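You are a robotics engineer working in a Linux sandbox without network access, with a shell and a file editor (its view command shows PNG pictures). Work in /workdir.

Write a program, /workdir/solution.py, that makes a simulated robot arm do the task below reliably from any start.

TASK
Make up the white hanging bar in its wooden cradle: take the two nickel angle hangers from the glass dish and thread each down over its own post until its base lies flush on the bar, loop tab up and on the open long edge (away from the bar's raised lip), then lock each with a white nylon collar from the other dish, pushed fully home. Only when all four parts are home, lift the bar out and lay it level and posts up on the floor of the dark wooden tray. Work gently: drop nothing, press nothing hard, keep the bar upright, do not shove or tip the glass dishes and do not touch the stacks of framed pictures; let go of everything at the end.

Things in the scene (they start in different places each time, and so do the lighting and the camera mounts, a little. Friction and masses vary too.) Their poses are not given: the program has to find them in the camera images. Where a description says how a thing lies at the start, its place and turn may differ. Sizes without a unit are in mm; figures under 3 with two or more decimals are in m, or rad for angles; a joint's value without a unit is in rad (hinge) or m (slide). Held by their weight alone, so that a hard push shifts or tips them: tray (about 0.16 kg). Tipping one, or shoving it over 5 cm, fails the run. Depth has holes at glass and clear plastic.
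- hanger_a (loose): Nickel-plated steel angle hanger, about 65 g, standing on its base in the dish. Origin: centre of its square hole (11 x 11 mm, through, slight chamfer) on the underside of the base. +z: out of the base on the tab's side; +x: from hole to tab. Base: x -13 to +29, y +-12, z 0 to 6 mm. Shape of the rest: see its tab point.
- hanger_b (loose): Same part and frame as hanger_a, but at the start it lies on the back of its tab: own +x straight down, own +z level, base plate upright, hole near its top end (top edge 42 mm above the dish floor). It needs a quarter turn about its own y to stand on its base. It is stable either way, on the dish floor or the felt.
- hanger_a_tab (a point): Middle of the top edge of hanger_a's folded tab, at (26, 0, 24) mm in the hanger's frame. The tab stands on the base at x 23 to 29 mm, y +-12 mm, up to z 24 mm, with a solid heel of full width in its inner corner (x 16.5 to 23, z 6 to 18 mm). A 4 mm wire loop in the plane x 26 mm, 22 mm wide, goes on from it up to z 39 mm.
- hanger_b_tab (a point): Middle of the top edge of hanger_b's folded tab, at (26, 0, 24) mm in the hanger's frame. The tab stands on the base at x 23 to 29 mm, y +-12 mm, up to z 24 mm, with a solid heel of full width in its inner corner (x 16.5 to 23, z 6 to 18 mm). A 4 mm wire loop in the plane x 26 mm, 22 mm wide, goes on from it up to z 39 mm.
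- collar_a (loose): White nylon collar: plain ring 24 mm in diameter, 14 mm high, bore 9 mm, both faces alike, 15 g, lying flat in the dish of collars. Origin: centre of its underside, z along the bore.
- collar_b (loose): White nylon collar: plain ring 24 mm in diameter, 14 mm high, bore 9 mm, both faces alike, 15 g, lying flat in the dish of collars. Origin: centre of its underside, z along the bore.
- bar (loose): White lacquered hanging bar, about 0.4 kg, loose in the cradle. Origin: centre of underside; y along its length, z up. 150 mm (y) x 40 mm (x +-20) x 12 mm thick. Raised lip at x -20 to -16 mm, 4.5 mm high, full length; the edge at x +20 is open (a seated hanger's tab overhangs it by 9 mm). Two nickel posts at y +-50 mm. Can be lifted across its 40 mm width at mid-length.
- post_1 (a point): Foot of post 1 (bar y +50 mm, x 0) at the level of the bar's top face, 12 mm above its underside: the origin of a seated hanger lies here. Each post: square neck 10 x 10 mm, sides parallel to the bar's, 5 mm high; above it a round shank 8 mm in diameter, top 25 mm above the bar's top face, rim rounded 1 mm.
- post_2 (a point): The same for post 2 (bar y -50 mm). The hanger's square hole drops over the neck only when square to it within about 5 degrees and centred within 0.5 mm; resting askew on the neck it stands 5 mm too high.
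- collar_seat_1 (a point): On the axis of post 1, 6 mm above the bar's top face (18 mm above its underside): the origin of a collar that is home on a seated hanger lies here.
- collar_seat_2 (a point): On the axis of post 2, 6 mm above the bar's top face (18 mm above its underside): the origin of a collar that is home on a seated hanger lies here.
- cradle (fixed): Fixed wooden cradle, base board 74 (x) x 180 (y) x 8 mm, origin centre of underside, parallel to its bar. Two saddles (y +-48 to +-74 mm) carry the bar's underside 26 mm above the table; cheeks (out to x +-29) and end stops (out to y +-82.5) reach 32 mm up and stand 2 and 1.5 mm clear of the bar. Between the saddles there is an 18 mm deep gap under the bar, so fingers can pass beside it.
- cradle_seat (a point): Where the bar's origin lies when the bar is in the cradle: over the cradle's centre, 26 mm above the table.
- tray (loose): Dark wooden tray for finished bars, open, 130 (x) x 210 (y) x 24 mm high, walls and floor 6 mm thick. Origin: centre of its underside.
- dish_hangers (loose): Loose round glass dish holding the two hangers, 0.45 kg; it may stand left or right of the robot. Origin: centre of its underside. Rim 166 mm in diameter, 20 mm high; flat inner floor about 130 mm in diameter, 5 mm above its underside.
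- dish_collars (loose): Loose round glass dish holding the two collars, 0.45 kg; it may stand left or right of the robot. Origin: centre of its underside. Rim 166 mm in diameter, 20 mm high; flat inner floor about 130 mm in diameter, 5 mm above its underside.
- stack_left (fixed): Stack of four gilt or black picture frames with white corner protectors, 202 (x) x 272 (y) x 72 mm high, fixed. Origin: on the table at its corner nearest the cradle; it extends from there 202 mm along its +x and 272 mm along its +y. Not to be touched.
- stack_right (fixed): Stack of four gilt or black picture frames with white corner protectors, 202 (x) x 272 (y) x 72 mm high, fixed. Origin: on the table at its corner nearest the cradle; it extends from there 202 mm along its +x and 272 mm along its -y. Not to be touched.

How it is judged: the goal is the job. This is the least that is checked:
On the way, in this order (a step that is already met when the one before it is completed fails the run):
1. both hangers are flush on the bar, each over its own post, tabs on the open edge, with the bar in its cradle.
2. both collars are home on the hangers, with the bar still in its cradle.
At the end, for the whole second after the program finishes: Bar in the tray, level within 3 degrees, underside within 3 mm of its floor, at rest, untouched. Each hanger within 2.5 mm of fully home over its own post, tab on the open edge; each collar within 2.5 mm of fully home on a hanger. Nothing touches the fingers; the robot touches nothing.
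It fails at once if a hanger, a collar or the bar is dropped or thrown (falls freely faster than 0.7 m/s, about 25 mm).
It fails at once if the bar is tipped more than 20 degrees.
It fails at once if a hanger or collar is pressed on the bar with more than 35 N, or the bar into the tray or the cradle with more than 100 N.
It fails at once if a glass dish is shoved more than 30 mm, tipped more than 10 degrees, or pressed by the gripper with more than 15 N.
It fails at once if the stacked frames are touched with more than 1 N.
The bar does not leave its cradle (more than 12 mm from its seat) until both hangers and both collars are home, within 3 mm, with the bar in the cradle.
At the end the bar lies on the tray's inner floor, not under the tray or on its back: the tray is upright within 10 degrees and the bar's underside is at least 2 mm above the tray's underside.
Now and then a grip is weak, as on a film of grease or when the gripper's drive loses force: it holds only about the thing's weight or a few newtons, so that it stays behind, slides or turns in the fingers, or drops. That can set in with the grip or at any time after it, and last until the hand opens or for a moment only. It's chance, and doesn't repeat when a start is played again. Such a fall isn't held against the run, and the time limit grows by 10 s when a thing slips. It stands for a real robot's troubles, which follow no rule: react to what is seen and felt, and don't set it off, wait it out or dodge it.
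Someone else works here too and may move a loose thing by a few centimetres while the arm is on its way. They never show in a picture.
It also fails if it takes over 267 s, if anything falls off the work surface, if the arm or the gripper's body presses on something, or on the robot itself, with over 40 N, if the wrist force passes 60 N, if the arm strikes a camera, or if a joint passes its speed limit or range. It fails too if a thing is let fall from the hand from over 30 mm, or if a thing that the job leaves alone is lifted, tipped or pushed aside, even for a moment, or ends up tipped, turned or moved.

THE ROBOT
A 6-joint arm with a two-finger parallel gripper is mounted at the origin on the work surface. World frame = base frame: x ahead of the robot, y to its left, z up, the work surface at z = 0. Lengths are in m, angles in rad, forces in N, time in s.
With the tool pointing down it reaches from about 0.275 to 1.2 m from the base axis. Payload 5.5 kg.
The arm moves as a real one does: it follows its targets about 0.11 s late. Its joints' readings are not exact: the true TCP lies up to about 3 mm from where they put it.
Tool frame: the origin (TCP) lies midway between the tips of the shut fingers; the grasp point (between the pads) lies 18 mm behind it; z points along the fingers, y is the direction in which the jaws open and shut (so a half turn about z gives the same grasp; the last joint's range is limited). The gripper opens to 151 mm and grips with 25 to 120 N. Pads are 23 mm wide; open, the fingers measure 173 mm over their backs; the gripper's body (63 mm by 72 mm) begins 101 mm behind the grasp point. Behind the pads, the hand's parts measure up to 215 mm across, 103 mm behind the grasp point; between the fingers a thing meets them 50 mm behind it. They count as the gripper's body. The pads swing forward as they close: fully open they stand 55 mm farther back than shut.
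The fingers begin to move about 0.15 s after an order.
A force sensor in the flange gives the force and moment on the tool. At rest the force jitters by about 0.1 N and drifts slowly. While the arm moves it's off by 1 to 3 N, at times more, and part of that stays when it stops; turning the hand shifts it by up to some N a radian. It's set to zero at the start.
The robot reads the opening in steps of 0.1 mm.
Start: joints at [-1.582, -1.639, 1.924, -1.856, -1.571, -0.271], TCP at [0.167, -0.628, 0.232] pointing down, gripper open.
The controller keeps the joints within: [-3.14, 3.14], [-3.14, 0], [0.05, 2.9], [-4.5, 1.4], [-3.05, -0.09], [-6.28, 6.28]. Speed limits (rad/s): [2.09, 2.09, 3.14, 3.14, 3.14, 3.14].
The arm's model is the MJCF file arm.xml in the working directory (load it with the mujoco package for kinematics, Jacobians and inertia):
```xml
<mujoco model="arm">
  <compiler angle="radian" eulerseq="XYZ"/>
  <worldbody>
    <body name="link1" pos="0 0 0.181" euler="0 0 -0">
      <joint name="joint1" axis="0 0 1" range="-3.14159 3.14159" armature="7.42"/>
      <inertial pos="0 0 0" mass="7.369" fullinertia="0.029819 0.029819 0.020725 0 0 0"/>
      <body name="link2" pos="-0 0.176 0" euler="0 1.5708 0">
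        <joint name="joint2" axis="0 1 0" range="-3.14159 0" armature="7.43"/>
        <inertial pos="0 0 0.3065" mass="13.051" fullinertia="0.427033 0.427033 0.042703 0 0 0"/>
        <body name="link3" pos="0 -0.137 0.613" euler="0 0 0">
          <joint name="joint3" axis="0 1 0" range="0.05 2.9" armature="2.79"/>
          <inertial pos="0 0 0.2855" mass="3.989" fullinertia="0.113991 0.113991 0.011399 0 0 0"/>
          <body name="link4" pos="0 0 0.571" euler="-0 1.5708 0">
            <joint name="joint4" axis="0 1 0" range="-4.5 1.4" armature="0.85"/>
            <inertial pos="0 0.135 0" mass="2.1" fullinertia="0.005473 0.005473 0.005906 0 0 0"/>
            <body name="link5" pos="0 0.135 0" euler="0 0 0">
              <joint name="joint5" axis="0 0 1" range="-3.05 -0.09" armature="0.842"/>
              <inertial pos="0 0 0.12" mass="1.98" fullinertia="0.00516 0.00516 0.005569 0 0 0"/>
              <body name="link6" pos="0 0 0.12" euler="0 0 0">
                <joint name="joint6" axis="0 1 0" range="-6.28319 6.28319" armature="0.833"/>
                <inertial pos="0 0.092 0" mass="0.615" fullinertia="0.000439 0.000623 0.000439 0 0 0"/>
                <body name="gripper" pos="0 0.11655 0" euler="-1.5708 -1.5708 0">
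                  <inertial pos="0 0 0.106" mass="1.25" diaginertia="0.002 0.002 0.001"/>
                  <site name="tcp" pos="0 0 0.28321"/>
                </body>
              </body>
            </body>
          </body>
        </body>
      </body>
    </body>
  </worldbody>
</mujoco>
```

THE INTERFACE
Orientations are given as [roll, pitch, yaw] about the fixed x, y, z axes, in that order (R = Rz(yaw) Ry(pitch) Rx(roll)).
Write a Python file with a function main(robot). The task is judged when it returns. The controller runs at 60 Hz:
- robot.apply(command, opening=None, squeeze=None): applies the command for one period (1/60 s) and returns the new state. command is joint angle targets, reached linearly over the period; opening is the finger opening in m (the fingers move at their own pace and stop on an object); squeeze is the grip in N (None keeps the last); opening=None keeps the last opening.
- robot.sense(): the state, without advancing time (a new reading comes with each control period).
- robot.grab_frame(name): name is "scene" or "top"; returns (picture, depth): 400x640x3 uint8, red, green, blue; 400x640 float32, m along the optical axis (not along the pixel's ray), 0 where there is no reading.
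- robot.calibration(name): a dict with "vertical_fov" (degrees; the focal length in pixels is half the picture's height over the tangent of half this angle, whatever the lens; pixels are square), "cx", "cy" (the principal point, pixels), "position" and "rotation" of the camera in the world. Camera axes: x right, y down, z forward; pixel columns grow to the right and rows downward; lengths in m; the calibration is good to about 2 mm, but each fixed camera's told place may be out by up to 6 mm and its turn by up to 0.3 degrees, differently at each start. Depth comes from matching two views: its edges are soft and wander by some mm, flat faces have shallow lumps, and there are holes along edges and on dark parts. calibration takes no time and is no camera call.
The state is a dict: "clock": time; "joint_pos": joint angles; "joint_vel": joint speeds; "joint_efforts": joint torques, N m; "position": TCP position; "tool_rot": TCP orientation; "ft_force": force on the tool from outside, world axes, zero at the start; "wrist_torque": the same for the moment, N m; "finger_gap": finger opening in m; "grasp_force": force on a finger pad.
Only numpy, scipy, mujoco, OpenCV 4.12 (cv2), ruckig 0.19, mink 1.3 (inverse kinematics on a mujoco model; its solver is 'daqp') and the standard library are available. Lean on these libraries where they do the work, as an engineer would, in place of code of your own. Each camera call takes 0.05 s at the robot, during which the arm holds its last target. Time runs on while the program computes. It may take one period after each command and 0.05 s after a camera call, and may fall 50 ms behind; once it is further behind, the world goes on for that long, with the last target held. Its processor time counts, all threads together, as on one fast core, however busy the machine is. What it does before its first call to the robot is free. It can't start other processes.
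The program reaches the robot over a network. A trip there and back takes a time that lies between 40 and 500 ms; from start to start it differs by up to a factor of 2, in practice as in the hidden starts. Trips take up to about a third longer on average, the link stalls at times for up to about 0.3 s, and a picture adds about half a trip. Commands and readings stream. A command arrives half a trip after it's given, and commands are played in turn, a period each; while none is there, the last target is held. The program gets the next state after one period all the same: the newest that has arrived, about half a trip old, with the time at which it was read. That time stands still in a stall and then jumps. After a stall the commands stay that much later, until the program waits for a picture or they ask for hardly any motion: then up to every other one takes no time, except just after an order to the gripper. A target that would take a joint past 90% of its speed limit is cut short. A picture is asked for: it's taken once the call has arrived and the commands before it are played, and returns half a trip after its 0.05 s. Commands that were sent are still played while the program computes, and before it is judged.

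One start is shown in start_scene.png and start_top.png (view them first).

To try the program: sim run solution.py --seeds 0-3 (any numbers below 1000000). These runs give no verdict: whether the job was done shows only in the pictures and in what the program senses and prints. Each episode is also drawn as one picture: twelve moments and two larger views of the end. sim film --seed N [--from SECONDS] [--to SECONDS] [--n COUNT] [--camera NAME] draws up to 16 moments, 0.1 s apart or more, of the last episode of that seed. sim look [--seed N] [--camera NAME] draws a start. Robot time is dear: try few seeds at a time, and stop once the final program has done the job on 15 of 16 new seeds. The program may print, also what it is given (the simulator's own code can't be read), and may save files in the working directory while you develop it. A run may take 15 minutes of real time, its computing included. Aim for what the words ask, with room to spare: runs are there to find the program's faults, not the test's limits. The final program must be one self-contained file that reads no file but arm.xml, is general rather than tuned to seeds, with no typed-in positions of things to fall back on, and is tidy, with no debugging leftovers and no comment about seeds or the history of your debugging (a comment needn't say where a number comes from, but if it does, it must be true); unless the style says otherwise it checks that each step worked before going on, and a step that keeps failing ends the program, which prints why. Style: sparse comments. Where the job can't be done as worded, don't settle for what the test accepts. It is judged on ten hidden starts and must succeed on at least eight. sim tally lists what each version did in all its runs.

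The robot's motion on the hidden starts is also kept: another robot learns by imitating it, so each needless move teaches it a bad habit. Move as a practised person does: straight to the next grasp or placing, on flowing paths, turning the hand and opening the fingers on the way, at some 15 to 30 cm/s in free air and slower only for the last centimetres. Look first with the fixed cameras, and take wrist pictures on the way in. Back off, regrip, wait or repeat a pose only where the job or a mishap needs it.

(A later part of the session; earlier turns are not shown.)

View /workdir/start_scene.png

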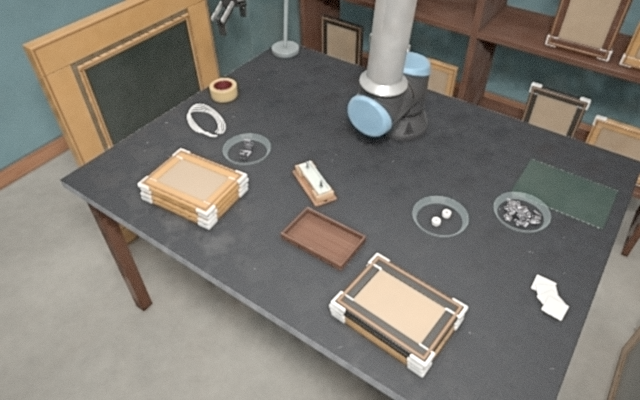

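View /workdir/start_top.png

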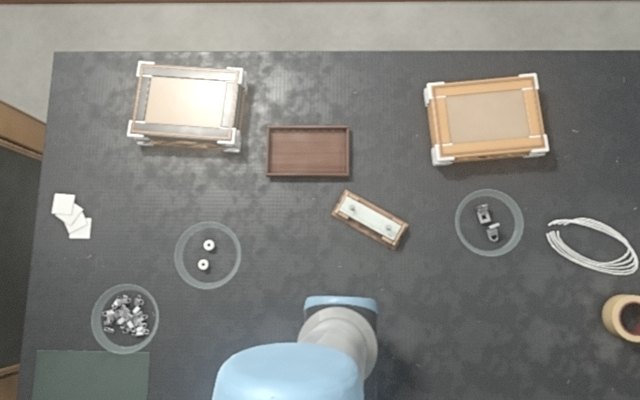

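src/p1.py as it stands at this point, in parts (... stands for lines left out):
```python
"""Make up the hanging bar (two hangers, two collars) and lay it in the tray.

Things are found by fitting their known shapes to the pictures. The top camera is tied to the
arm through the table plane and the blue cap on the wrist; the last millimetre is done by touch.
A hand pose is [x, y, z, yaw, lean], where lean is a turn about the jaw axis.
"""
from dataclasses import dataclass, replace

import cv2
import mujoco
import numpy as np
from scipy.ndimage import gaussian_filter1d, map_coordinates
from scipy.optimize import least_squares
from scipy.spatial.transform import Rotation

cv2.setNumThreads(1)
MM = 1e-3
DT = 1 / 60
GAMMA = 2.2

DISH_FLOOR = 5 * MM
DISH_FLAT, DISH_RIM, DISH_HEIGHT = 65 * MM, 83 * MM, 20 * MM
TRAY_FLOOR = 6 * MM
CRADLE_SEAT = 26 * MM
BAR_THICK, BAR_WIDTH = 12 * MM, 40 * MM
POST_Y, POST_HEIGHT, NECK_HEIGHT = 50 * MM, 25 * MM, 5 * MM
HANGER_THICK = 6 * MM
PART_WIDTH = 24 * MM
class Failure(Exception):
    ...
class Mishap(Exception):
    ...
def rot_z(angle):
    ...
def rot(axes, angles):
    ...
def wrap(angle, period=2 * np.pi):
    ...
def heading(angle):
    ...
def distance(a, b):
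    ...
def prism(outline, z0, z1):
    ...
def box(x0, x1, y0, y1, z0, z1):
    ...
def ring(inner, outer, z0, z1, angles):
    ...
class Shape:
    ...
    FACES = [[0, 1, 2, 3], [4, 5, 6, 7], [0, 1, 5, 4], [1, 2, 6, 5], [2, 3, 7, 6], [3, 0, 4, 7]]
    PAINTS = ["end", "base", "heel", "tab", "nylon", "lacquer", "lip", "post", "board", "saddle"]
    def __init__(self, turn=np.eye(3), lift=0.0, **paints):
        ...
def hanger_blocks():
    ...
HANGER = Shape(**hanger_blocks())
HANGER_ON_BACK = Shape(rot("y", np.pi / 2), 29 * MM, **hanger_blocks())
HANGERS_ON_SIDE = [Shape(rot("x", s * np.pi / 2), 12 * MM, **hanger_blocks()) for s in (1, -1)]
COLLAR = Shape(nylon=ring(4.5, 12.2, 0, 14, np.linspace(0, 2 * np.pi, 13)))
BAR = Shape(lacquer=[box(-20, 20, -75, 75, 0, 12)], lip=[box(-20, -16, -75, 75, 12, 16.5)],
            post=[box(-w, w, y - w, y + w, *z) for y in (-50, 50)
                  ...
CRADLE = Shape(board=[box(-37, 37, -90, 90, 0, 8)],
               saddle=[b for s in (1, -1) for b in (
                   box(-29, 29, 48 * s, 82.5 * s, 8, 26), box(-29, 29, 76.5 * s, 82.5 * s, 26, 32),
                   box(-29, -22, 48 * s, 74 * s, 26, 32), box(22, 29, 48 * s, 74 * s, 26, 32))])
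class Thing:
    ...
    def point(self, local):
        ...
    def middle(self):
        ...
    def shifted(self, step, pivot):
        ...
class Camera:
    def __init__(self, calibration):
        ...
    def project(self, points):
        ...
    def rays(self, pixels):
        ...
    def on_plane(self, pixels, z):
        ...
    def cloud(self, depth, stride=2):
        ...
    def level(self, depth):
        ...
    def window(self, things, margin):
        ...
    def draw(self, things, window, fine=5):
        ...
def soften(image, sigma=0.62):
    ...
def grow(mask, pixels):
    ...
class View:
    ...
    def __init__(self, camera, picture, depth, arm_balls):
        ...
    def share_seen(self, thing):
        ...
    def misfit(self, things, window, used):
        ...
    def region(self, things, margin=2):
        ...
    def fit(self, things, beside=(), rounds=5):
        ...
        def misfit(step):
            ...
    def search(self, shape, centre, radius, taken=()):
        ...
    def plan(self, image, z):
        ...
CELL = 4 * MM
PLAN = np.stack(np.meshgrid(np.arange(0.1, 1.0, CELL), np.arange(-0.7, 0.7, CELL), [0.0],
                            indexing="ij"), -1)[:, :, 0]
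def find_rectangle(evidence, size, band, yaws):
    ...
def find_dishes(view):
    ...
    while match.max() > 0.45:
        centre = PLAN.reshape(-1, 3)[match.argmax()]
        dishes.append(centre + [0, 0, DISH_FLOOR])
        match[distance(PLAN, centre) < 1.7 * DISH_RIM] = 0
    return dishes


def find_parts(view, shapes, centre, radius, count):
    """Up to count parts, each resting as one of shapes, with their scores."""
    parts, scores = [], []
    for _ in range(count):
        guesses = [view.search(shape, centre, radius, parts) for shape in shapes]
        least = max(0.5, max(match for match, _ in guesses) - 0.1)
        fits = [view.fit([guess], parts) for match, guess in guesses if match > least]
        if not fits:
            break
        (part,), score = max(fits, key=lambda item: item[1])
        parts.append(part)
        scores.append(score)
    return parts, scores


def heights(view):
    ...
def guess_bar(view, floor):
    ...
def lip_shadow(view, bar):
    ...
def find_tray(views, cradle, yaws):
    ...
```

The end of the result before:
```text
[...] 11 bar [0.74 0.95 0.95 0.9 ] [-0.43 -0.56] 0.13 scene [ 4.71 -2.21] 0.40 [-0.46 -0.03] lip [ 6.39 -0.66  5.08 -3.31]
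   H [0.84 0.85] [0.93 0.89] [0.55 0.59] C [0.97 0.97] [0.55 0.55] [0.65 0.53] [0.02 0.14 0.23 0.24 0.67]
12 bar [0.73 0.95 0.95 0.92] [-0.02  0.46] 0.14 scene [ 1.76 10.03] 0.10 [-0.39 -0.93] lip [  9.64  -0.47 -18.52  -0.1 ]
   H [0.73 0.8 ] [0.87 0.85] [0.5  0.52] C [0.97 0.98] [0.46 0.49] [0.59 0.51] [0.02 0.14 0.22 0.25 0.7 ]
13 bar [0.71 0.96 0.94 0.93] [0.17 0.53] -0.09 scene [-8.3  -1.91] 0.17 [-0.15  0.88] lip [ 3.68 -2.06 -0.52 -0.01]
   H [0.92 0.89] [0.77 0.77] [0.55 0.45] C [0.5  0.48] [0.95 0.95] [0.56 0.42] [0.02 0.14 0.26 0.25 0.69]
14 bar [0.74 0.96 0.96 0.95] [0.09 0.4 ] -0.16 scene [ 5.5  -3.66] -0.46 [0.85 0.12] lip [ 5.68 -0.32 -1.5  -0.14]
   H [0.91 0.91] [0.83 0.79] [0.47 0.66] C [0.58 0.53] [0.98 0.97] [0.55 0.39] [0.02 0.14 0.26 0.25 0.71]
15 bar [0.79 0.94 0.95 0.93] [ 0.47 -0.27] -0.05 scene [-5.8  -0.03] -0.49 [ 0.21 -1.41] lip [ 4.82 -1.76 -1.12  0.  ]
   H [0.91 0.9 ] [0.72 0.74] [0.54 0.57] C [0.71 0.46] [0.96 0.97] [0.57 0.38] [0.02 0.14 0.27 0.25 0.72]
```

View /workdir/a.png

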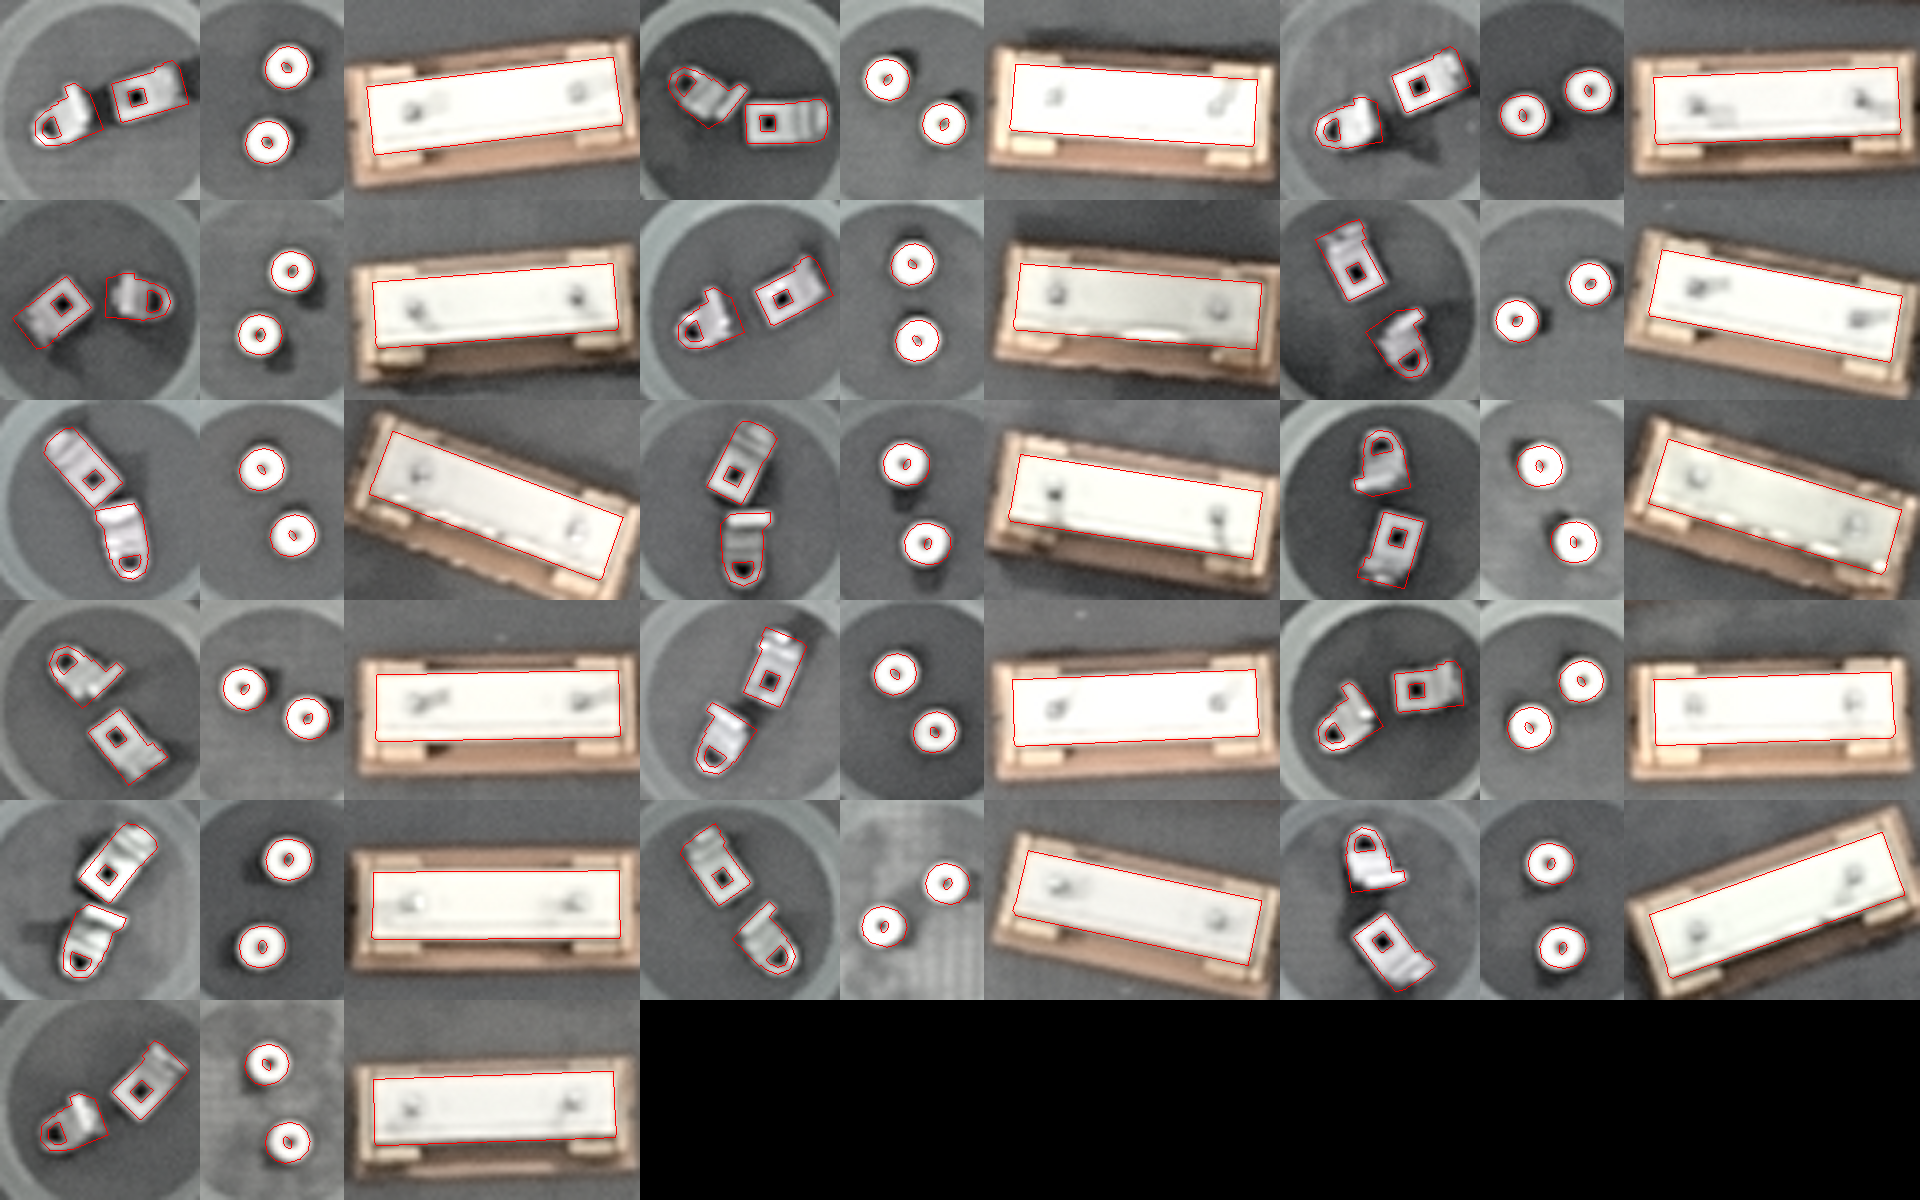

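```bash
cd /workdir; cat > src/p2.py <<'E'


# ---------------------------------------------------------------- camera to arm

class HandEye:
    """Takes places seen by the top camera to the arm's coordinates."""
    SPOKES = heading(np.arange(48) * np.pi / 24)
    # The wrist cap as measured from pictures: radius, height and slant of three rings on link5.
    CAP_RINGS = np.array([[43.1, 48.3, 7.6], [44.8, 44.4, 10.1], [47.7, 27.5, 19.9]]) * MM
    CAP_TOP = 52 * MM

    def __init__(self, camera):
        self.camera = camera
        self.error = np.zeros(4)  # of the camera's x, y, z and yaw
        self.sightings = []
        self.seatings = []
        cos, sin = self.SPOKES.T
        self.cap = np.vstack([np.c_[r * cos, slant * sin - h, r * sin] for r, h, slant in self.CAP_RINGS])

    def to_arm(self, point):
        origin = self.camera.position + self.error[:3]
        ray = rot_z(self.error[3]) @ (point - self.camera.position)
        return origin + ray * (point[2] - origin[2]) / ray[2]

    def cap_outline(self, view, middle):
        radii = np.arange(14, 56, 0.25)
        edge = []
        for spoke in self.SPOKES:
            pixels = (middle + radii[:, None] * spoke).T[::-1]
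            profile = np.array([map_coordinates(view.colour[..., c], pixels, order=1) for c in range(3)])
            blue = profile[2] - profile[0]
            end = np.argmax(blue < 22)
            if end > 10:
                end += gaussian_filter1d(blue, 4, order=1)[end - 10:end + 11].argmin() - 10
                slope = np.linalg.norm(gaussian_filter1d(profile, 2.5, order=1), axis=0)
                near = np.exp(-0.5 * ((radii - radii[end] - 0.5) / 2.5) ** 2)
                edge.append(middle + spoke * radii[np.argmax(slope * near)])
        return np.array(edge)

    def sight(self, view, wrist, wrist_turn):
        """Refine the camera's place from a picture of the wrist cap with the hand upright."""
        middle = self.camera.project(wrist + [0, 0, self.CAP_TOP] - self.error[:3])
        if not (np.all(middle > 45) and np.all(middle < [595, 355])):
            return
        edge = self.cap_outline(view, middle)
        patch = np.indices((25, 25)).reshape(2, -1).T - 12 + middle.astype(int)
        depth = view.depth[patch[:, 1], patch[:, 0]]
        if len(edge) < 30 or not depth.any():
            return
        drop = -np.median((self.camera.rays(patch)[:, 2] * depth)[depth > 0]) / self.camera.position[2]
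        self.sightings.append((self.cap @ wrist_turn.T + wrist, edge @ self.SPOKES.T,
                               (wrist[2] + self.CAP_TOP) / (1 - drop)))
        self.error = least_squares(self.misfit, self.error / MM, loss="soft_l1", f_scale=0.3, xtol=1e-3).x * MM

    def misfit(self, error_mm):
        origin = self.camera.position + error_mm[:3] * MM
        residuals = [error_mm / 5]
        for cap, edge, camera_height in self.sightings:
            pixels = self.camera.project((cap - origin) @ rot_z(error_mm[3] * MM) + self.camera.position)
            residuals += [((pixels @ self.SPOKES.T).max(0) - edge).min(1), [(origin[2] - camera_height) / MM]]
        return np.concatenate(residuals)

    @staticmethod
    def miss_terms(pick, place):
        """How an offset common to the table, and one local to the bar, make a part miss its post.

        The jaws centre a part across them, so only the pick's error along the pads is carried.
        """
        return np.c_[np.eye(2) - np.outer(heading(place[3]), heading(pick[3])), np.eye(2)]

    def felt(self, pick, place, miss):
        trust = np.diag([1 / 0.7, 1 / 0.4]) @ rot_z(-place[3])[:2, :2]
        self.seatings.append(trust @ np.c_[self.miss_terms(pick, place), miss])

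    def expected_miss(self, pick, place):
        rows = np.vstack([np.eye(4, 5) / [1.2, 1.2, 0.7, 0.7, 1]] + self.seatings)
        return self.miss_terms(pick, place) @ np.linalg.lstsq(rows[:, :4], rows[:, 4], rcond=None)[0]


# ---------------------------------------------------------------- the arm

UP = np.array([0, 0, 1.0, 0, 0])
PAD_HALF, FINGER_THICK = 11.5 * MM, 11 * MM
TRAVEL_HEIGHT = 95 * MM


def tool_turn(pose):
    return rot("xyz", [np.pi, pose[4], pose[3]])


def at_height(pose, z):
    return pose + UP * (z - pose[2])


def between(start, end, share):
    """Poses on the way from start to end, on an arc around the base."""
    a, b = complex(*start[:2]), complex(*end[:2])
    place = a * (b / a) ** share
    poses = start + np.outer(share, end - start)
    poses[:, 0], poses[:, 1] = place.real, place.imag
    return poses


def progress(seconds, ramp=0.3):
    """Jerk-limited steps from 0 to 1 for a move that would take so long at full speed."""
    rate = 1 / max(seconds, 1e-5)
    move, trajectory = ruckig.InputParameter(1), ruckig.Trajectory(1)
    move.current_position, move.target_position = [0.0], [1.0]
    move.max_velocity, move.max_acceleration, move.max_jerk = [rate], [rate / ramp], [2.5 * rate / ramp ** 2]
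    ruckig.Ruckig(1).calculate(move, trajectory)
    return np.array([trajectory.at_time(t)[0][0] for t in np.arange(DT, trajectory.duration + DT, DT)])


class Kinematics:
    def __init__(self):
        self.model = mujoco.MjModel.from_xml_path("arm.xml")
        self.data = mujoco.MjData(self.model)

    def forward(self, joints):
        self.data.qpos[:] = joints
        mujoco.mj_kinematics(self.model, self.data)
        return self.data.site_xpos[0], self.data.site_xmat[0].reshape(3, 3)

    def solve(self, pose, joints):
        """Joint angles for a pose, starting from those of a nearby one; None if out of reach."""
        turn, jacobian = tool_turn(pose), np.zeros((6, 6))
        for _ in range(15):
            position, now = self.forward(joints)
            twist = turn @ now.T
            error = np.r_[pose[:3] - position, (twist - twist.T)[[2, 0, 1], [1, 2, 0]] / 2]
            if abs(error).max() < 1e-6:
                return joints
            mujoco.mj_comPos(self.model, self.data)
            mujoco.mj_jacSite(self.model, self.data, jacobian[:3], jacobian[3:], 0)
            joints = joints + np.clip(np.linalg.solve(jacobian, error), -0.4, 0.4)
        return None

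    def route(self, start, end, joints, count=8):
        """Joint angles along the way between two poses; None if it is cramped or out of reach."""
        low, high = self.model.jnt_range.T
        route = [joints]
        for pose in between(start, end, np.arange(1, count + 1) / count):
            joints = self.solve(pose, joints)
            if joints is None or np.any(joints < low + 0.2) or np.any(joints > high - 0.2):
                return None
            if np.hypot(*self.data.body("link6").xpos[:2]) < 0.28:
                return None
            route.append(joints)
        return np.array(route)

    def wrist(self, joints):
        self.forward(joints)
        return self.data.body("link6").xpos.copy(), self.data.body("link5").xmat.reshape(3, 3).copy()

    def balls(self, joints, opening):
        """Balls (x, y, z, radius) that cover the arm and the hand."""
        self.forward(joints)
        rods = [("link2", [0, 0, 0], [0, 0, 0.613], 0.085), ("link3", [0, 0, 0], [0, 0, 0.571], 0.058),
                ("link4", [0, -0.02, 0], [0, 0.135, 0], 0.058), ("link5", [0, 0, -0.02], [0, 0, 0.12], 0.058),
                ("gripper", [0, 0, -0.13], [0, 0, 0.02], 0.055), ("gripper", [0, 0, 0.03], [0, 0, 0.16], 0.05)]
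        for y in (opening / 2 + 0.006, -opening / 2 - 0.006):
            rods += [("gripper", [0, y, 0.17], [0, y, 0.24], 0.026), ("gripper", [0, y, 0.25], [0, y, 0.276], 0.013)]
        balls = []
        for name, start, end, radius in rods:
            body = self.data.body(name)
            centres = body.xpos + np.linspace(start, end, 12) @ body.xmat.reshape(3, 3).T
            balls.append(np.c_[centres, np.full(12, radius)])
        return np.vstack(balls)


class Arm:
    def __init__(self, robot, kinematics):
        self.robot, self.kinematics = robot, kinematics
        self.state = robot.sense()
        self.joints = np.array(self.state["joint_pos"])
        self.pose = np.r_[self.state["position"], self.state["tool_rot"][2], 0.0]
        self.forces = deque([self.state["ft_force"]] * 8, maxlen=8)
        self.force_zero = np.zeros(3)
        self.order = {}
        self.held_width = 0.0

    @property
    def position(self):
        return self.state["position"]

    @property
    def gap(self):
        return self.state["finger_gap"]

    @property
    def force(self):
        return np.mean(list(self.forces)[-3:], 0) - self.force_zero

    @property
    def lost_grip(self):
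        return self.gap < self.held_width - 5 * MM

    def step(self, pose):
        joints = self.kinematics.solve(pose, self.joints)
        if joints is None:
            raise Failure("a pose is out of the arm's reach")
        self.pose, self.joints = pose, joints
        self.state = self.robot.apply(joints, **self.order)
        self.order = {}
        self.forces.append(self.state["ft_force"])

    def wait_for(self, done, seconds, periods=1):
        """Hold still until done() has been true for so many periods in a row."""
        streak = 0
        for _ in range(round(seconds / DT)):
            self.step(self.pose)
            streak = streak + 1 if done() else 0
            if streak >= periods:
                return True
        return False

    def tare(self):
        self.wait_for(lambda: np.linalg.norm(self.position - self.pose[:3]) < 0.2 * MM, 1.5, 6)
        self.force_zero = np.mean(list(self.forces)[-5:], 0)

    def set_opening(self, opening):
        self.order, self.held_width = {"opening": opening}, 0.0

    def grip(self, width, squeeze):
        self.order = {"opening": 0.0, "squeeze": squeeze}
        self.wait_for(lambda: self.state["grasp_force"] > 0.7 * squeeze or self.gap < width + 0.5 * MM, 1.5, 6)
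        if abs(self.gap - width) > 2 * MM:
            raise Mishap(f"the fingers closed to {self.gap / MM:.0f} mm instead of {width / MM:.0f} mm")
        self.held_width = width

    def release(self, opening):
        self.set_opening(opening)
        if not self.wait_for(lambda: self.gap > opening - 6 * MM, 2.0):
            raise Failure("the fingers do not open")

    def follow(self, poses):
        for index, pose in enumerate(poses):
            self.step(pose)
            if self.lost_grip:
                for place in index + np.cumsum(np.linspace(1, 0, 12)):
                    self.step(np.array([np.interp(place, np.arange(len(poses)), p) for p in poses.T]))
                raise Mishap("it slipped out of the fingers")

    def move_z(self, z, speed=0.15):
        rise = z - self.pose[2]
        self.follow(self.pose + np.outer(progress(abs(rise) / speed), UP * rise))

    def travel(self, goal, height=TRAVEL_HEIGHT, speed=0.3, overlap=0.55):
        """Rise to height, cross over and come down on goal, all in one blended move."""
        start, end = at_height(self.pose, max(self.pose[2], height)), at_height(goal, max(goal[2], height))
        route = self.kinematics.route(start, end, self.joints)
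        if route is None:
            raise Failure("the arm has no room for the next move")
        joint_seconds = (abs(np.diff(route, axis=0)) * (len(route) - 1) / [1.2, 1.2, 1.5, 1.5, 1.5, 2.0]).max()
        length = np.linalg.norm(np.diff(between(start, end, np.linspace(0, 1, 9))[:, :3], axis=0), axis=1).sum()
        cross = between(start, end, progress(max(length / speed, joint_seconds, abs(end[4] - start[4]))))
        rise, fall = (np.outer(progress(abs(d[2]) / (0.7 * speed)), d) for d in (start - self.pose, goal - end))
        cross_at = round((1 - overlap) * len(rise))
        fall_at = max(cross_at + len(cross) - round(overlap * len(fall)), len(rise))
        ticks = np.arange(fall_at + len(fall))
        legs = (0, rise), (cross_at, cross - start), (fall_at, fall)
        self.follow(self.pose + sum(leg[np.clip(ticks - at, 0, len(leg) - 1)] * (ticks >= at)[:, None]
                                    for at, leg in legs))

    def sink(self, lead, speed=0.012):
        """Next target height. The arm is stiff, so force is bounded by how far the target leads it."""
        if self.lost_grip:
            raise Mishap("it slipped out of the fingers")
        return max(self.pose[2] - speed * DT, self.position[2] - lead)

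    def touch_down(self, lowest, force, lead):
        """Lower until something pushes back with force; False if nothing does above lowest."""
        self.tare()
        for _ in range(round(15 / DT)):
            if self.force[2] > force or self.position[2] < lowest:
                break
            self.step(at_height(self.pose, self.sink(lead)))
        touched = self.force[2] > force
        self.step(at_height(self.pose, self.position[2]))
        return touched

    def thread(self, home, entry, ledge):
        """Lower the held part over its post until it is pressed home at hand height home.

        The post's top is met entry above home and its neck, if any, ledge above. Where the part
        lands on one of them it is circled outwards under light pressure until it drops.
        """
        self.tare()
        centre, swing, angle, stuck_at = self.pose[:2].copy(), np.zeros(2), 0.0, None
        for _ in range(round(35 / DT)):
            force, height = self.force, self.position[2] - home
            if height < 2 * MM and force[2] > 8:
                self.step(at_height(self.pose, self.position[2]))
                return
            if height < -2.5 * MM:
                raise Mishap("it slid in the fingers")
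            if stuck_at is None and force[2] > 2.5 and height > 2 * MM:
                stuck_at = height
            elif stuck_at is not None and height < max(stuck_at - 1.2 * MM, 2 * MM):
                centre, swing, angle, stuck_at = centre + swing, np.zeros(2), 0.0, None

            if stuck_at is None:
                on_shank = height < entry - 3 * MM and force[2] < 1.5 and self.pose[2] > home + ledge + 1.8 * MM
                z = self.sink(5 * MM, 0.025) if on_shank else min(self.sink(0.6 * MM), self.pose[2])
            else:
                z = self.sink(0.14 * MM if force[2] > 1.5 else 0.25 * MM)
                if force[2] > 2.5 and distance(self.pose, self.position) < 1.4 * MM:
                    on_top = stuck_at > entry / 2
                    pitch = (0.7 if not on_top else 2.2 if ledge else 1.1) * MM
                    angle += (5 if on_top else 3) * MM * DT / (pitch / (2 * np.pi) * np.hypot(angle, 2))
                    swing = pitch * angle / (2 * np.pi) * heading(angle)
                    if np.linalg.norm(swing) > (2 if not on_top else 7 if ledge else 4.5) * MM:
                        raise Mishap("it does not go over the post")
            push = np.linalg.norm(force[:2])
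            if push > 2:
                centre += force[:2] / push * min(push - 2, 8) * 0.25 * MM * DT
            self.step(np.r_[centre + swing, z, self.pose[3:]])
        raise Mishap("it does not go home")
E
cat > src/p3.py <<'E'


# ---------------------------------------------------------------- the job

PART_OPENING, BAR_OPENING = 40 * MM, 58 * MM
PART_SQUEEZE, BAR_SQUEEZE = 50, 70
TIP_GAP = 3 * MM
HANGER_GRIP_X = 16 * MM
HOVER_HEIGHT = 62 * MM
TRIES = 4


def note(*a):
    pass


class Job:
    def __init__(self, robot, kinematics):
        self.robot, self.kinematics = robot, kinematics
        self.arm = Arm(robot, kinematics)
        self.cameras = {name: Camera(robot.calibration(name)) for name in ("scene", "top")}
        self.hand_eye = HandEye(self.cameras["top"])
        self.mounted = []
        self.survey()

    # ---- looking

    def take_pictures(self):
        balls = self.kinematics.balls(self.arm.joints, self.arm.gap)
        self.scene, self.top = (View(camera, *self.robot.grab_frame(name), balls)
                                for name, camera in self.cameras.items())

    def look(self):
        self.take_pictures()
        if abs(self.arm.pose[4]) < 0.01:
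            self.hand_eye.sight(self.top, *self.kinematics.wrist(self.arm.joints))

    def survey(self):
        self.take_pictures()
        for view in (self.top, self.scene):
            view.camera.level(view.depth)
        cloud = self.top.camera.cloud(self.top.depth * self.top.clear, 4)
        self.tall = cKDTree(cloud[(abs(cloud[:, 2] - 0.07) < 0.025) & (np.hypot(*cloud.T[:2]) > 0.25)])

        bar, score = guess_bar(self.top, CRADLE_SEAT)
        if score < 0.35:
            raise Failure("the bar is not to be seen")
        pair, _ = self.top.fit([bar, Thing(CRADLE, bar.position * [1, 1, 0], bar.yaw)])
        turned = [replace(thing, yaw=thing.yaw + np.pi) for thing in pair]
        if lip_shadow(self.top, turned[0]) > max(lip_shadow(self.top, pair[0]), 0) + 1.5:
            pair, _ = self.top.fit(turned)
        self.bar, self.cradle = pair
        for _ in range(2):
            (seen, _), _ = self.scene.fit(pair, rounds=8)
            self.scene.camera.position += self.bar.position - seen.position

        dishes = find_dishes(self.top)
        self.dish, self.parts, self.last_seen = {}, {}, {}
        for kind, shapes in ((COLLAR, [[COLLAR]] * 2), (HANGER, [[HANGER], [HANGER_ON_BACK]])):
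            found = [find_parts(self.top, shapes, dish, DISH_FLAT - 8 * MM) for dish in dishes]
            best = max(range(len(found)), key=lambda i: sum(found[i][1]), default=None)
            if best is None or len(found[best][0]) < 2:
                raise Failure("the hangers and collars are not all to be seen")
            self.dish[kind] = dishes.pop(best)
            self.remember(kind, found[best][0])
        self.tray, self.tray_yaw, _ = find_tray([self.top], self.cradle, np.radians(np.arange(-90, 90, 10)))

    def remember(self, kind, parts):
        self.parts[kind] = parts
        self.last_seen[kind] = (self.top, self.scene), list(parts)

    def still_there(self, kind, part):
        """Whether the part looks as it did when it was located."""
        views, parts = self.last_seen[kind]
        likeness = []
        for before, now in zip(views, (self.top, self.scene)):
            window, used = now.region([part])
            used &= before.clear[window]
            for other in parts:
                if other not in self.parts[kind]:
                    used &= ~grow(now.camera.draw([other], window).any((2, 3)), 1)
            if used.sum() > 50:
                a, b = (soften(v.tone[window]) - soften(v.tone[window], 2.5) for v in (before, now))
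                likeness.append((used.sum(), np.corrcoef(a[used], b[used])[0, 1]))
        note("likeness", np.array(likeness).ravel())
        return bool(likeness) and max(likeness)[1] > 0.65

    def assembly(self):
        return [self.bar] + [Thing(kind, self.bar.point(seat), self.bar.yaw) for kind, seat in self.mounted]

    def track_bar(self):
        """The bar has play in its cradle, and threading a part may have shifted it."""
        fits = [view.fit(self.assembly(), [self.cradle], rounds=3)[0][0]
                for view in (self.top, self.scene) if view.share_seen(self.bar) > 0.8]
        note("bar", [round(v.share_seen(self.bar),2) for v in (self.top, self.scene)], *[np.r_[((f.position - self.cradle.position) @ rot_z(f.yaw))[:2] / MM, (f.yaw - self.cradle.yaw) * 50] for f in fits])
        fits.append(self.bar)
        self.bar = Thing(BAR, np.mean([f.position for f in fits], 0), np.mean([f.yaw for f in fits]))

    def uncover(self, centre, radius):
        """Swing the arm just far enough for the top camera to see a patch of the table, and look."""
        arm, camera = self.arm, self.cameras["top"]
        rays = centre + radius * np.c_[heading(np.arange(12) * np.pi / 6), np.zeros(12)] - camera.position
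        rays /= np.linalg.norm(rays, axis=1, keepdims=True)
        start = at_height(arm.pose, max(arm.pose[2], TRAVEL_HEIGHT + 15 * MM))
        for swing in sorted(np.arange(-1.2, 1.21, 0.06), key=abs):
            goal = np.r_[rot_z(swing) @ start[:3], start[3] + swing, 0]
            route = self.kinematics.route(start, goal, arm.joints)
            if route is not None:
                balls = self.kinematics.balls(route[-1], arm.gap)
                misses = np.linalg.norm(np.cross(rays[:, None], balls[:, :3] - camera.position), axis=2)
                if np.all(misses > balls[:, 3]):
                    arm.travel(goal, goal[2])
                    return self.look()
        raise Failure("the arm cannot get out of the camera's way")

    def relocate(self, kind):
        """Find the parts of one kind again after they were disturbed."""
        self.uncover(self.dish[kind], DISH_RIM + 30 * MM)
        near = [d for d in find_dishes(self.top) if distance(d, self.dish[kind]) < DISH_RIM]
        self.dish[kind] = near[0] if near else self.dish[kind]
        count = 2 - sum(k is kind for k, _ in self.mounted)
        shapes = [COLLAR] if kind is COLLAR else [HANGER, HANGER_ON_BACK]
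        parts, scores = find_parts(self.top, [shapes] * count, self.dish[kind], DISH_FLAT - 8 * MM)
        note("relocate", scores)
        if not parts:
            raise Failure("a part is lost")
        self.remember(kind, parts)

    # ---- choosing grasps

    def finger_room(self, kind, part, pose):
        """Least clearance of the open fingers from the other parts and from the dish's wall."""
        outline = [[x, side * (PART_OPENING / 2 + y), -z] for x in (-PAD_HALF, 0, PAD_HALF)
                   for y in (0, FINGER_THICK) for z in (0, 15 * MM, 30 * MM) for side in (1, -1)]
        points = pose[:3] + outline @ tool_turn(pose).T
        room = [cdist(points, other.point(other.shape.points)).min()
                for other in self.parts[kind] if other is not part]
        wall = np.linspace([DISH_FLAT, DISH_FLOOR], [DISH_RIM, DISH_HEIGHT], 8)
        room.append(cdist(np.c_[distance(points, self.dish[kind]), points[:, 2]], wall).min())
        return min(room)

    def headroom(self, joints):
        balls = self.kinematics.balls(joints, PART_OPENING)
        return (self.tall.query(balls[:, :3], distance_upper_bound=0.15)[0] - balls[:, 3]).min()

    def yaw_choices(self, yaw, period):
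        """The yaws equal to yaw modulo period that suit the last joint, the nearest first."""
        nearest = self.arm.pose[3] + wrap(yaw - self.arm.pose[3], period)
        choices = [y for y in nearest + period * np.arange(-2, 3) if abs(y) < 4.6]
        return sorted(choices, key=lambda y: abs(y - self.arm.pose[3]))

    def plan_collar(self, part):
        def cost(pose):
            turning = abs(pose[3] - self.arm.pose[3]) + 2 * abs(wrap(pose[3] - self.bar.yaw, np.pi))
            return turning + 2 * max(0, 7 - self.finger_room(COLLAR, part, pose) / MM)

        square = self.yaw_choices(self.bar.yaw, np.pi)[0]
        poses = [np.r_[part.point([0, 0, TIP_GAP]), square + turn, 0] for turn in np.radians(np.arange(-90, 91, 10))]
        return min(poses, key=cost), None

    def plan_standing(self, part):
        return np.r_[part.point([HANGER_GRIP_X, 0, TIP_GAP]), self.yaw_choices(part.yaw, np.pi)[0], 0], None

    def plan_on_back(self, part):
        """A leaning grasp, and the pose that leans the other way to stand the hanger on its base."""
        options = []
        spot = self.dish[HANGER] if len(self.parts[HANGER]) == 1 else part.middle
        for lean in np.radians([30, 20, 10, 0, 40, 50, 60]):
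            heel = PAD_HALF * np.cos(lean) + 2 * MM
            height = PAD_HALF * np.sin(lean) + TIP_GAP
            for yaw in self.yaw_choices(part.yaw, np.pi)[:2]:
                sign = round(np.cos(yaw - part.yaw))
                grasp = np.r_[part.point([heel, 0, height]), yaw, sign * lean]
                for turn in np.radians(np.arange(-180, 181, 20)):
                    stand = np.r_[spot[:2], part.position[2] + heel, yaw + turn, sign * (lean - np.pi / 2)]
                    cost = (3 * abs(lean - 0.55) + 0.4 * abs(yaw - self.arm.pose[3]) + 0.6 * abs(turn)
                            + 0.4 * abs(wrap(part.yaw + turn - self.bar.yaw)))
                    options.append((cost, grasp, stand))
        for _, grasp, stand in sorted(options, key=lambda option: option[0]):
            if abs(stand[3]) < 4.6 and self.has_room([at_height(grasp, TRAVEL_HEIGHT), grasp, stand]):
                return grasp, stand
        raise Failure("there is no room to turn the hanger over")

    def has_room(self, poses):
        start, joints = at_height(self.arm.pose, TRAVEL_HEIGHT), self.arm.joints
        if min(np.hypot(*(pose[:3] - 0.4 * tool_turn(pose)[:, 2])[:2]) for pose in poses) < 0.33:
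            return False
        for pose in poses:
            route = self.kinematics.route(start, pose, joints)
            if route is None:
                return False
            start, joints = pose, route[-1]
        return all(self.headroom(q) > 15 * MM and abs(q[4] + np.pi / 2) < 1.0 for q in route[::-2])

    def plan(self, part):
        return {COLLAR: self.plan_collar, HANGER: self.plan_standing, HANGER_ON_BACK: self.plan_on_back}[part.shape](part)

    def for_arm(self, pose):
        return np.r_[self.hand_eye.to_arm(pose[:3]), pose[3:]]

    # ---- the parts

    def pick(self, kind):
        """Take up the next part so that it hangs upright in an upright hand; gives its pose."""
        arm = self.arm
        for _ in range(TRIES):
            part = min(self.parts[kind], key=lambda p: (p.shape is not kind, distance(p.position, arm.pose)))
            grasp, stand = self.plan(part)
            arm.set_opening(PART_OPENING)
            arm.travel(at_height(self.for_arm(grasp), HOVER_HEIGHT + 15 * MM * abs(grasp[4])),
                       TRAVEL_HEIGHT + 15 * MM * abs(grasp[4]))
            self.look()
            if self.still_there(kind, part):
                break
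            self.relocate(kind)
        else:
            raise Failure("the parts keep moving")
        if self.mounted:
            self.track_bar()
        arm.travel(self.for_arm(grasp), arm.pose[2], speed=0.2, overlap=0.8)
        arm.grip(PART_WIDTH, PART_SQUEEZE)
        self.parts[kind].remove(part)
        if stand is None:
            return replace(part, position=self.hand_eye.to_arm(part.position))
        return self.stand_up(part, grasp, self.for_arm(stand))

    def stand_up(self, part, grasp, stand):
        """Turn the held hanger onto its base and take it again from above."""
        arm = self.arm
        note("stand", grasp, stand)
        turn = tool_turn(stand) @ tool_turn(grasp).T
        tab = turn @ rot_z(part.yaw) @ part.shape.turn[:, 0]
        part = Thing(HANGER, stand[:3] + turn @ (part.point(part.shape.lift) - grasp[:3]), np.arctan2(tab[1], tab[0]))
        arm.travel(stand + UP * 4 * MM, stand[2] + 25 * MM)
        if not arm.touch_down(stand[2] - 5 * MM, 2.0, 0.5 * MM):
            raise Mishap("it turned in the fingers")
        note("stood at", (arm.pose[2] - stand[2]) / MM)
        arm.release(PART_OPENING)
        arm.travel(self.plan_standing(part)[0], stand[2] + 3 * MM, overlap=0.9)
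        arm.grip(PART_WIDTH, PART_SQUEEZE)
        return part

    def mount(self, kind, side):
        arm = self.arm
        part = self.pick(kind)
        pick = arm.pose
        if kind is HANGER:
            base, ledge = 0.0, NECK_HEIGHT
            yaw = self.yaw_choices(pick[3] + self.bar.yaw - part.yaw, 2 * np.pi)[0]
        else:
            base, ledge = HANGER_THICK, 0.0
            yaw = self.yaw_choices(self.bar.yaw, np.pi)[0]
        seat = np.array([0, side * POST_Y, BAR_THICK + base])
        held = rot_z(yaw - pick[3]) @ (pick[:3] - part.position)
        home = np.r_[self.hand_eye.to_arm(self.bar.point(seat)) + held, yaw, 0]
        aim = home + np.r_[self.hand_eye.expected_miss(pick, home), POST_HEIGHT - base + 3 * MM, 0, 0]
        arm.travel(aim)
        note("thread")
        arm.thread(home[2], POST_HEIGHT - base, ledge)
        note("seated: miss", (arm.position - home[:3]) @ rot_z(self.bar.yaw) / MM, "aim", ((aim - home)[:3] @ rot_z(self.bar.yaw) / MM)[:2], "turn", np.array([yaw - pick[3]]), "cam", self.hand_eye.error / MM)
        self.hand_eye.felt(pick, home, arm.position[:2] - home[:2])
        arm.release(PART_OPENING)
        self.mounted.append((kind, seat))

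    # ---- the bar

    def move_bar(self):
        arm = self.arm
        yaw = self.yaw_choices(self.bar.yaw + np.pi / 2, np.pi)[0]
        grasp = self.for_arm(np.r_[self.bar.point([0, 0, 0.5 * MM]), yaw, 0])
        arm.set_opening(BAR_OPENING)
        arm.travel(grasp, overlap=0.4)
        arm.grip(BAR_WIDTH, BAR_SQUEEZE)
        arm.move_z(grasp[2] + 18 * MM, 0.08)
        height = arm.pose[2]
        for _ in range(TRIES):
            place = self.for_arm(np.r_[self.tray, self.yaw_choices(self.tray_yaw + np.pi / 2, np.pi)[0], 0])
            if distance(place, arm.pose) < 10 * MM and abs(place[3] - arm.pose[3]) < 0.15:
                break
            arm.travel(at_height(place, height), height, speed=0.22)
            self.take_pictures()
            self.tray, self.tray_yaw, score = find_tray([self.top, self.scene], self.cradle, self.tray_yaw + np.radians(np.arange(-24, 25, 6)))
            note("tray", self.tray, self.tray_yaw, score)
        floor = grasp[2] - CRADLE_SEAT + TRAY_FLOOR
        arm.move_z(floor + 3 * MM, 0.1)
        if not arm.touch_down(floor - 4 * MM, 6.0, 0.6 * MM):
            raise Failure("the tray's floor is not felt")
        note("bar down", (arm.pose[2] - floor) / MM)
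        arm.release(BAR_OPENING)
        arm.move_z(TRAVEL_HEIGHT, 0.2)

    def run(self):
        far = -np.sign((self.dish[HANGER] - self.bar.position) @ rot_z(self.bar.yaw)[:, 1])
        for kind, side in ((HANGER, far), (HANGER, -far), (COLLAR, -far), (COLLAR, far)):
            self.mount(kind, side)
        self.move_bar()


def main(robot):
    kinematics = Kinematics()
    try:
        Job(robot, kinematics).run()
    except (Failure, Mishap) as failure:
        print(f"Stopped: {failure}")
    else:
        print("The bar is made up and lies in the tray.")
E
python - <<'E'
s=open('src/p1.py').read()
s=s.replace("from dataclasses","from collections import deque\nfrom dataclasses").replace("import numpy as np\n","import numpy as np\nimport ruckig\n").replace("from scipy.spatial.transform","from scipy.spatial import cKDTree\nfrom scipy.spatial.distance import cdist\nfrom scipy.spatial.transform")
s=s.replace('''def find_parts(view, shapes, centre, radius, count):
    """Up to count parts, each resting as one of shapes, with their scores."""
    parts, scores = [], []
    for _ in range(count):''','''def find_parts(view, wanted, centre, radius):
    """Parts and their scores; wanted lists, for each part, the shapes it may rest as."""
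    parts, scores = [], []
    for shapes in wanted:''')
open('src/p1.py','w').write(s)
E
cat > src/dev.py <<'E'

import pickle as _pk, traceback as _tb
np.set_printoptions(suppress=True,linewidth=200,precision=2)
_main=main
class _R:
    def __init__(s,r): s.r=r;s.log=[];s.pics=[];s.sense=r.sense;s.calibration=r.calibration;s.t=0
    def apply(s,q,**k):
        x=s.r.apply(q,**k);s.t=x['clock'];s.log.append((q,x));return x
    def grab_frame(s,n):
        f=s.r.grab_frame(n);s.pics.append((s.t,n,f,len(s.log)));return f
def note(*a): print('%.1f'%_r.t,*a)
def main(robot):
    global _r
    _r=_R(robot)
    try:_main(_r)
    except Exception: print(_tb.format_exc())
    finally:_pk.dump((_r.log,_r.pics,{n:robot.calibration(n) for n in('top','scene')}),open('data/run_SEED.pkl','wb'))
E
cat > go.sh <<'E'
#!/bin/bash
cd /workdir
for s in "$@"; do cat src/p1.py src/p2.py src/p3.py src/dev.py $EXTRA | sed "s/run_SEED/run_$s/" > dev.py; sim run dev.py --seeds $s; done
E
chmod +x go.sh; time ./go.sh 0
```

```text
seed 0: ran (8.24 s, 0.92 s of it while the program computed)
  peaks (forces smoothed over 0.04 s; joint_speed as a share of its limit): {'wrist_N': 11.34, 'joint_speed': 0.23}
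  printed:
    5.3 likeness [209.     0.98]
    Stopped: the fingers closed to 21 mm instead of 24 mm
seed 0 drawn, picture: /workdir/pics/film_21_0.png
1 run

real	0m8.599s
user	0m0.022s
sys	0m0.008s
```

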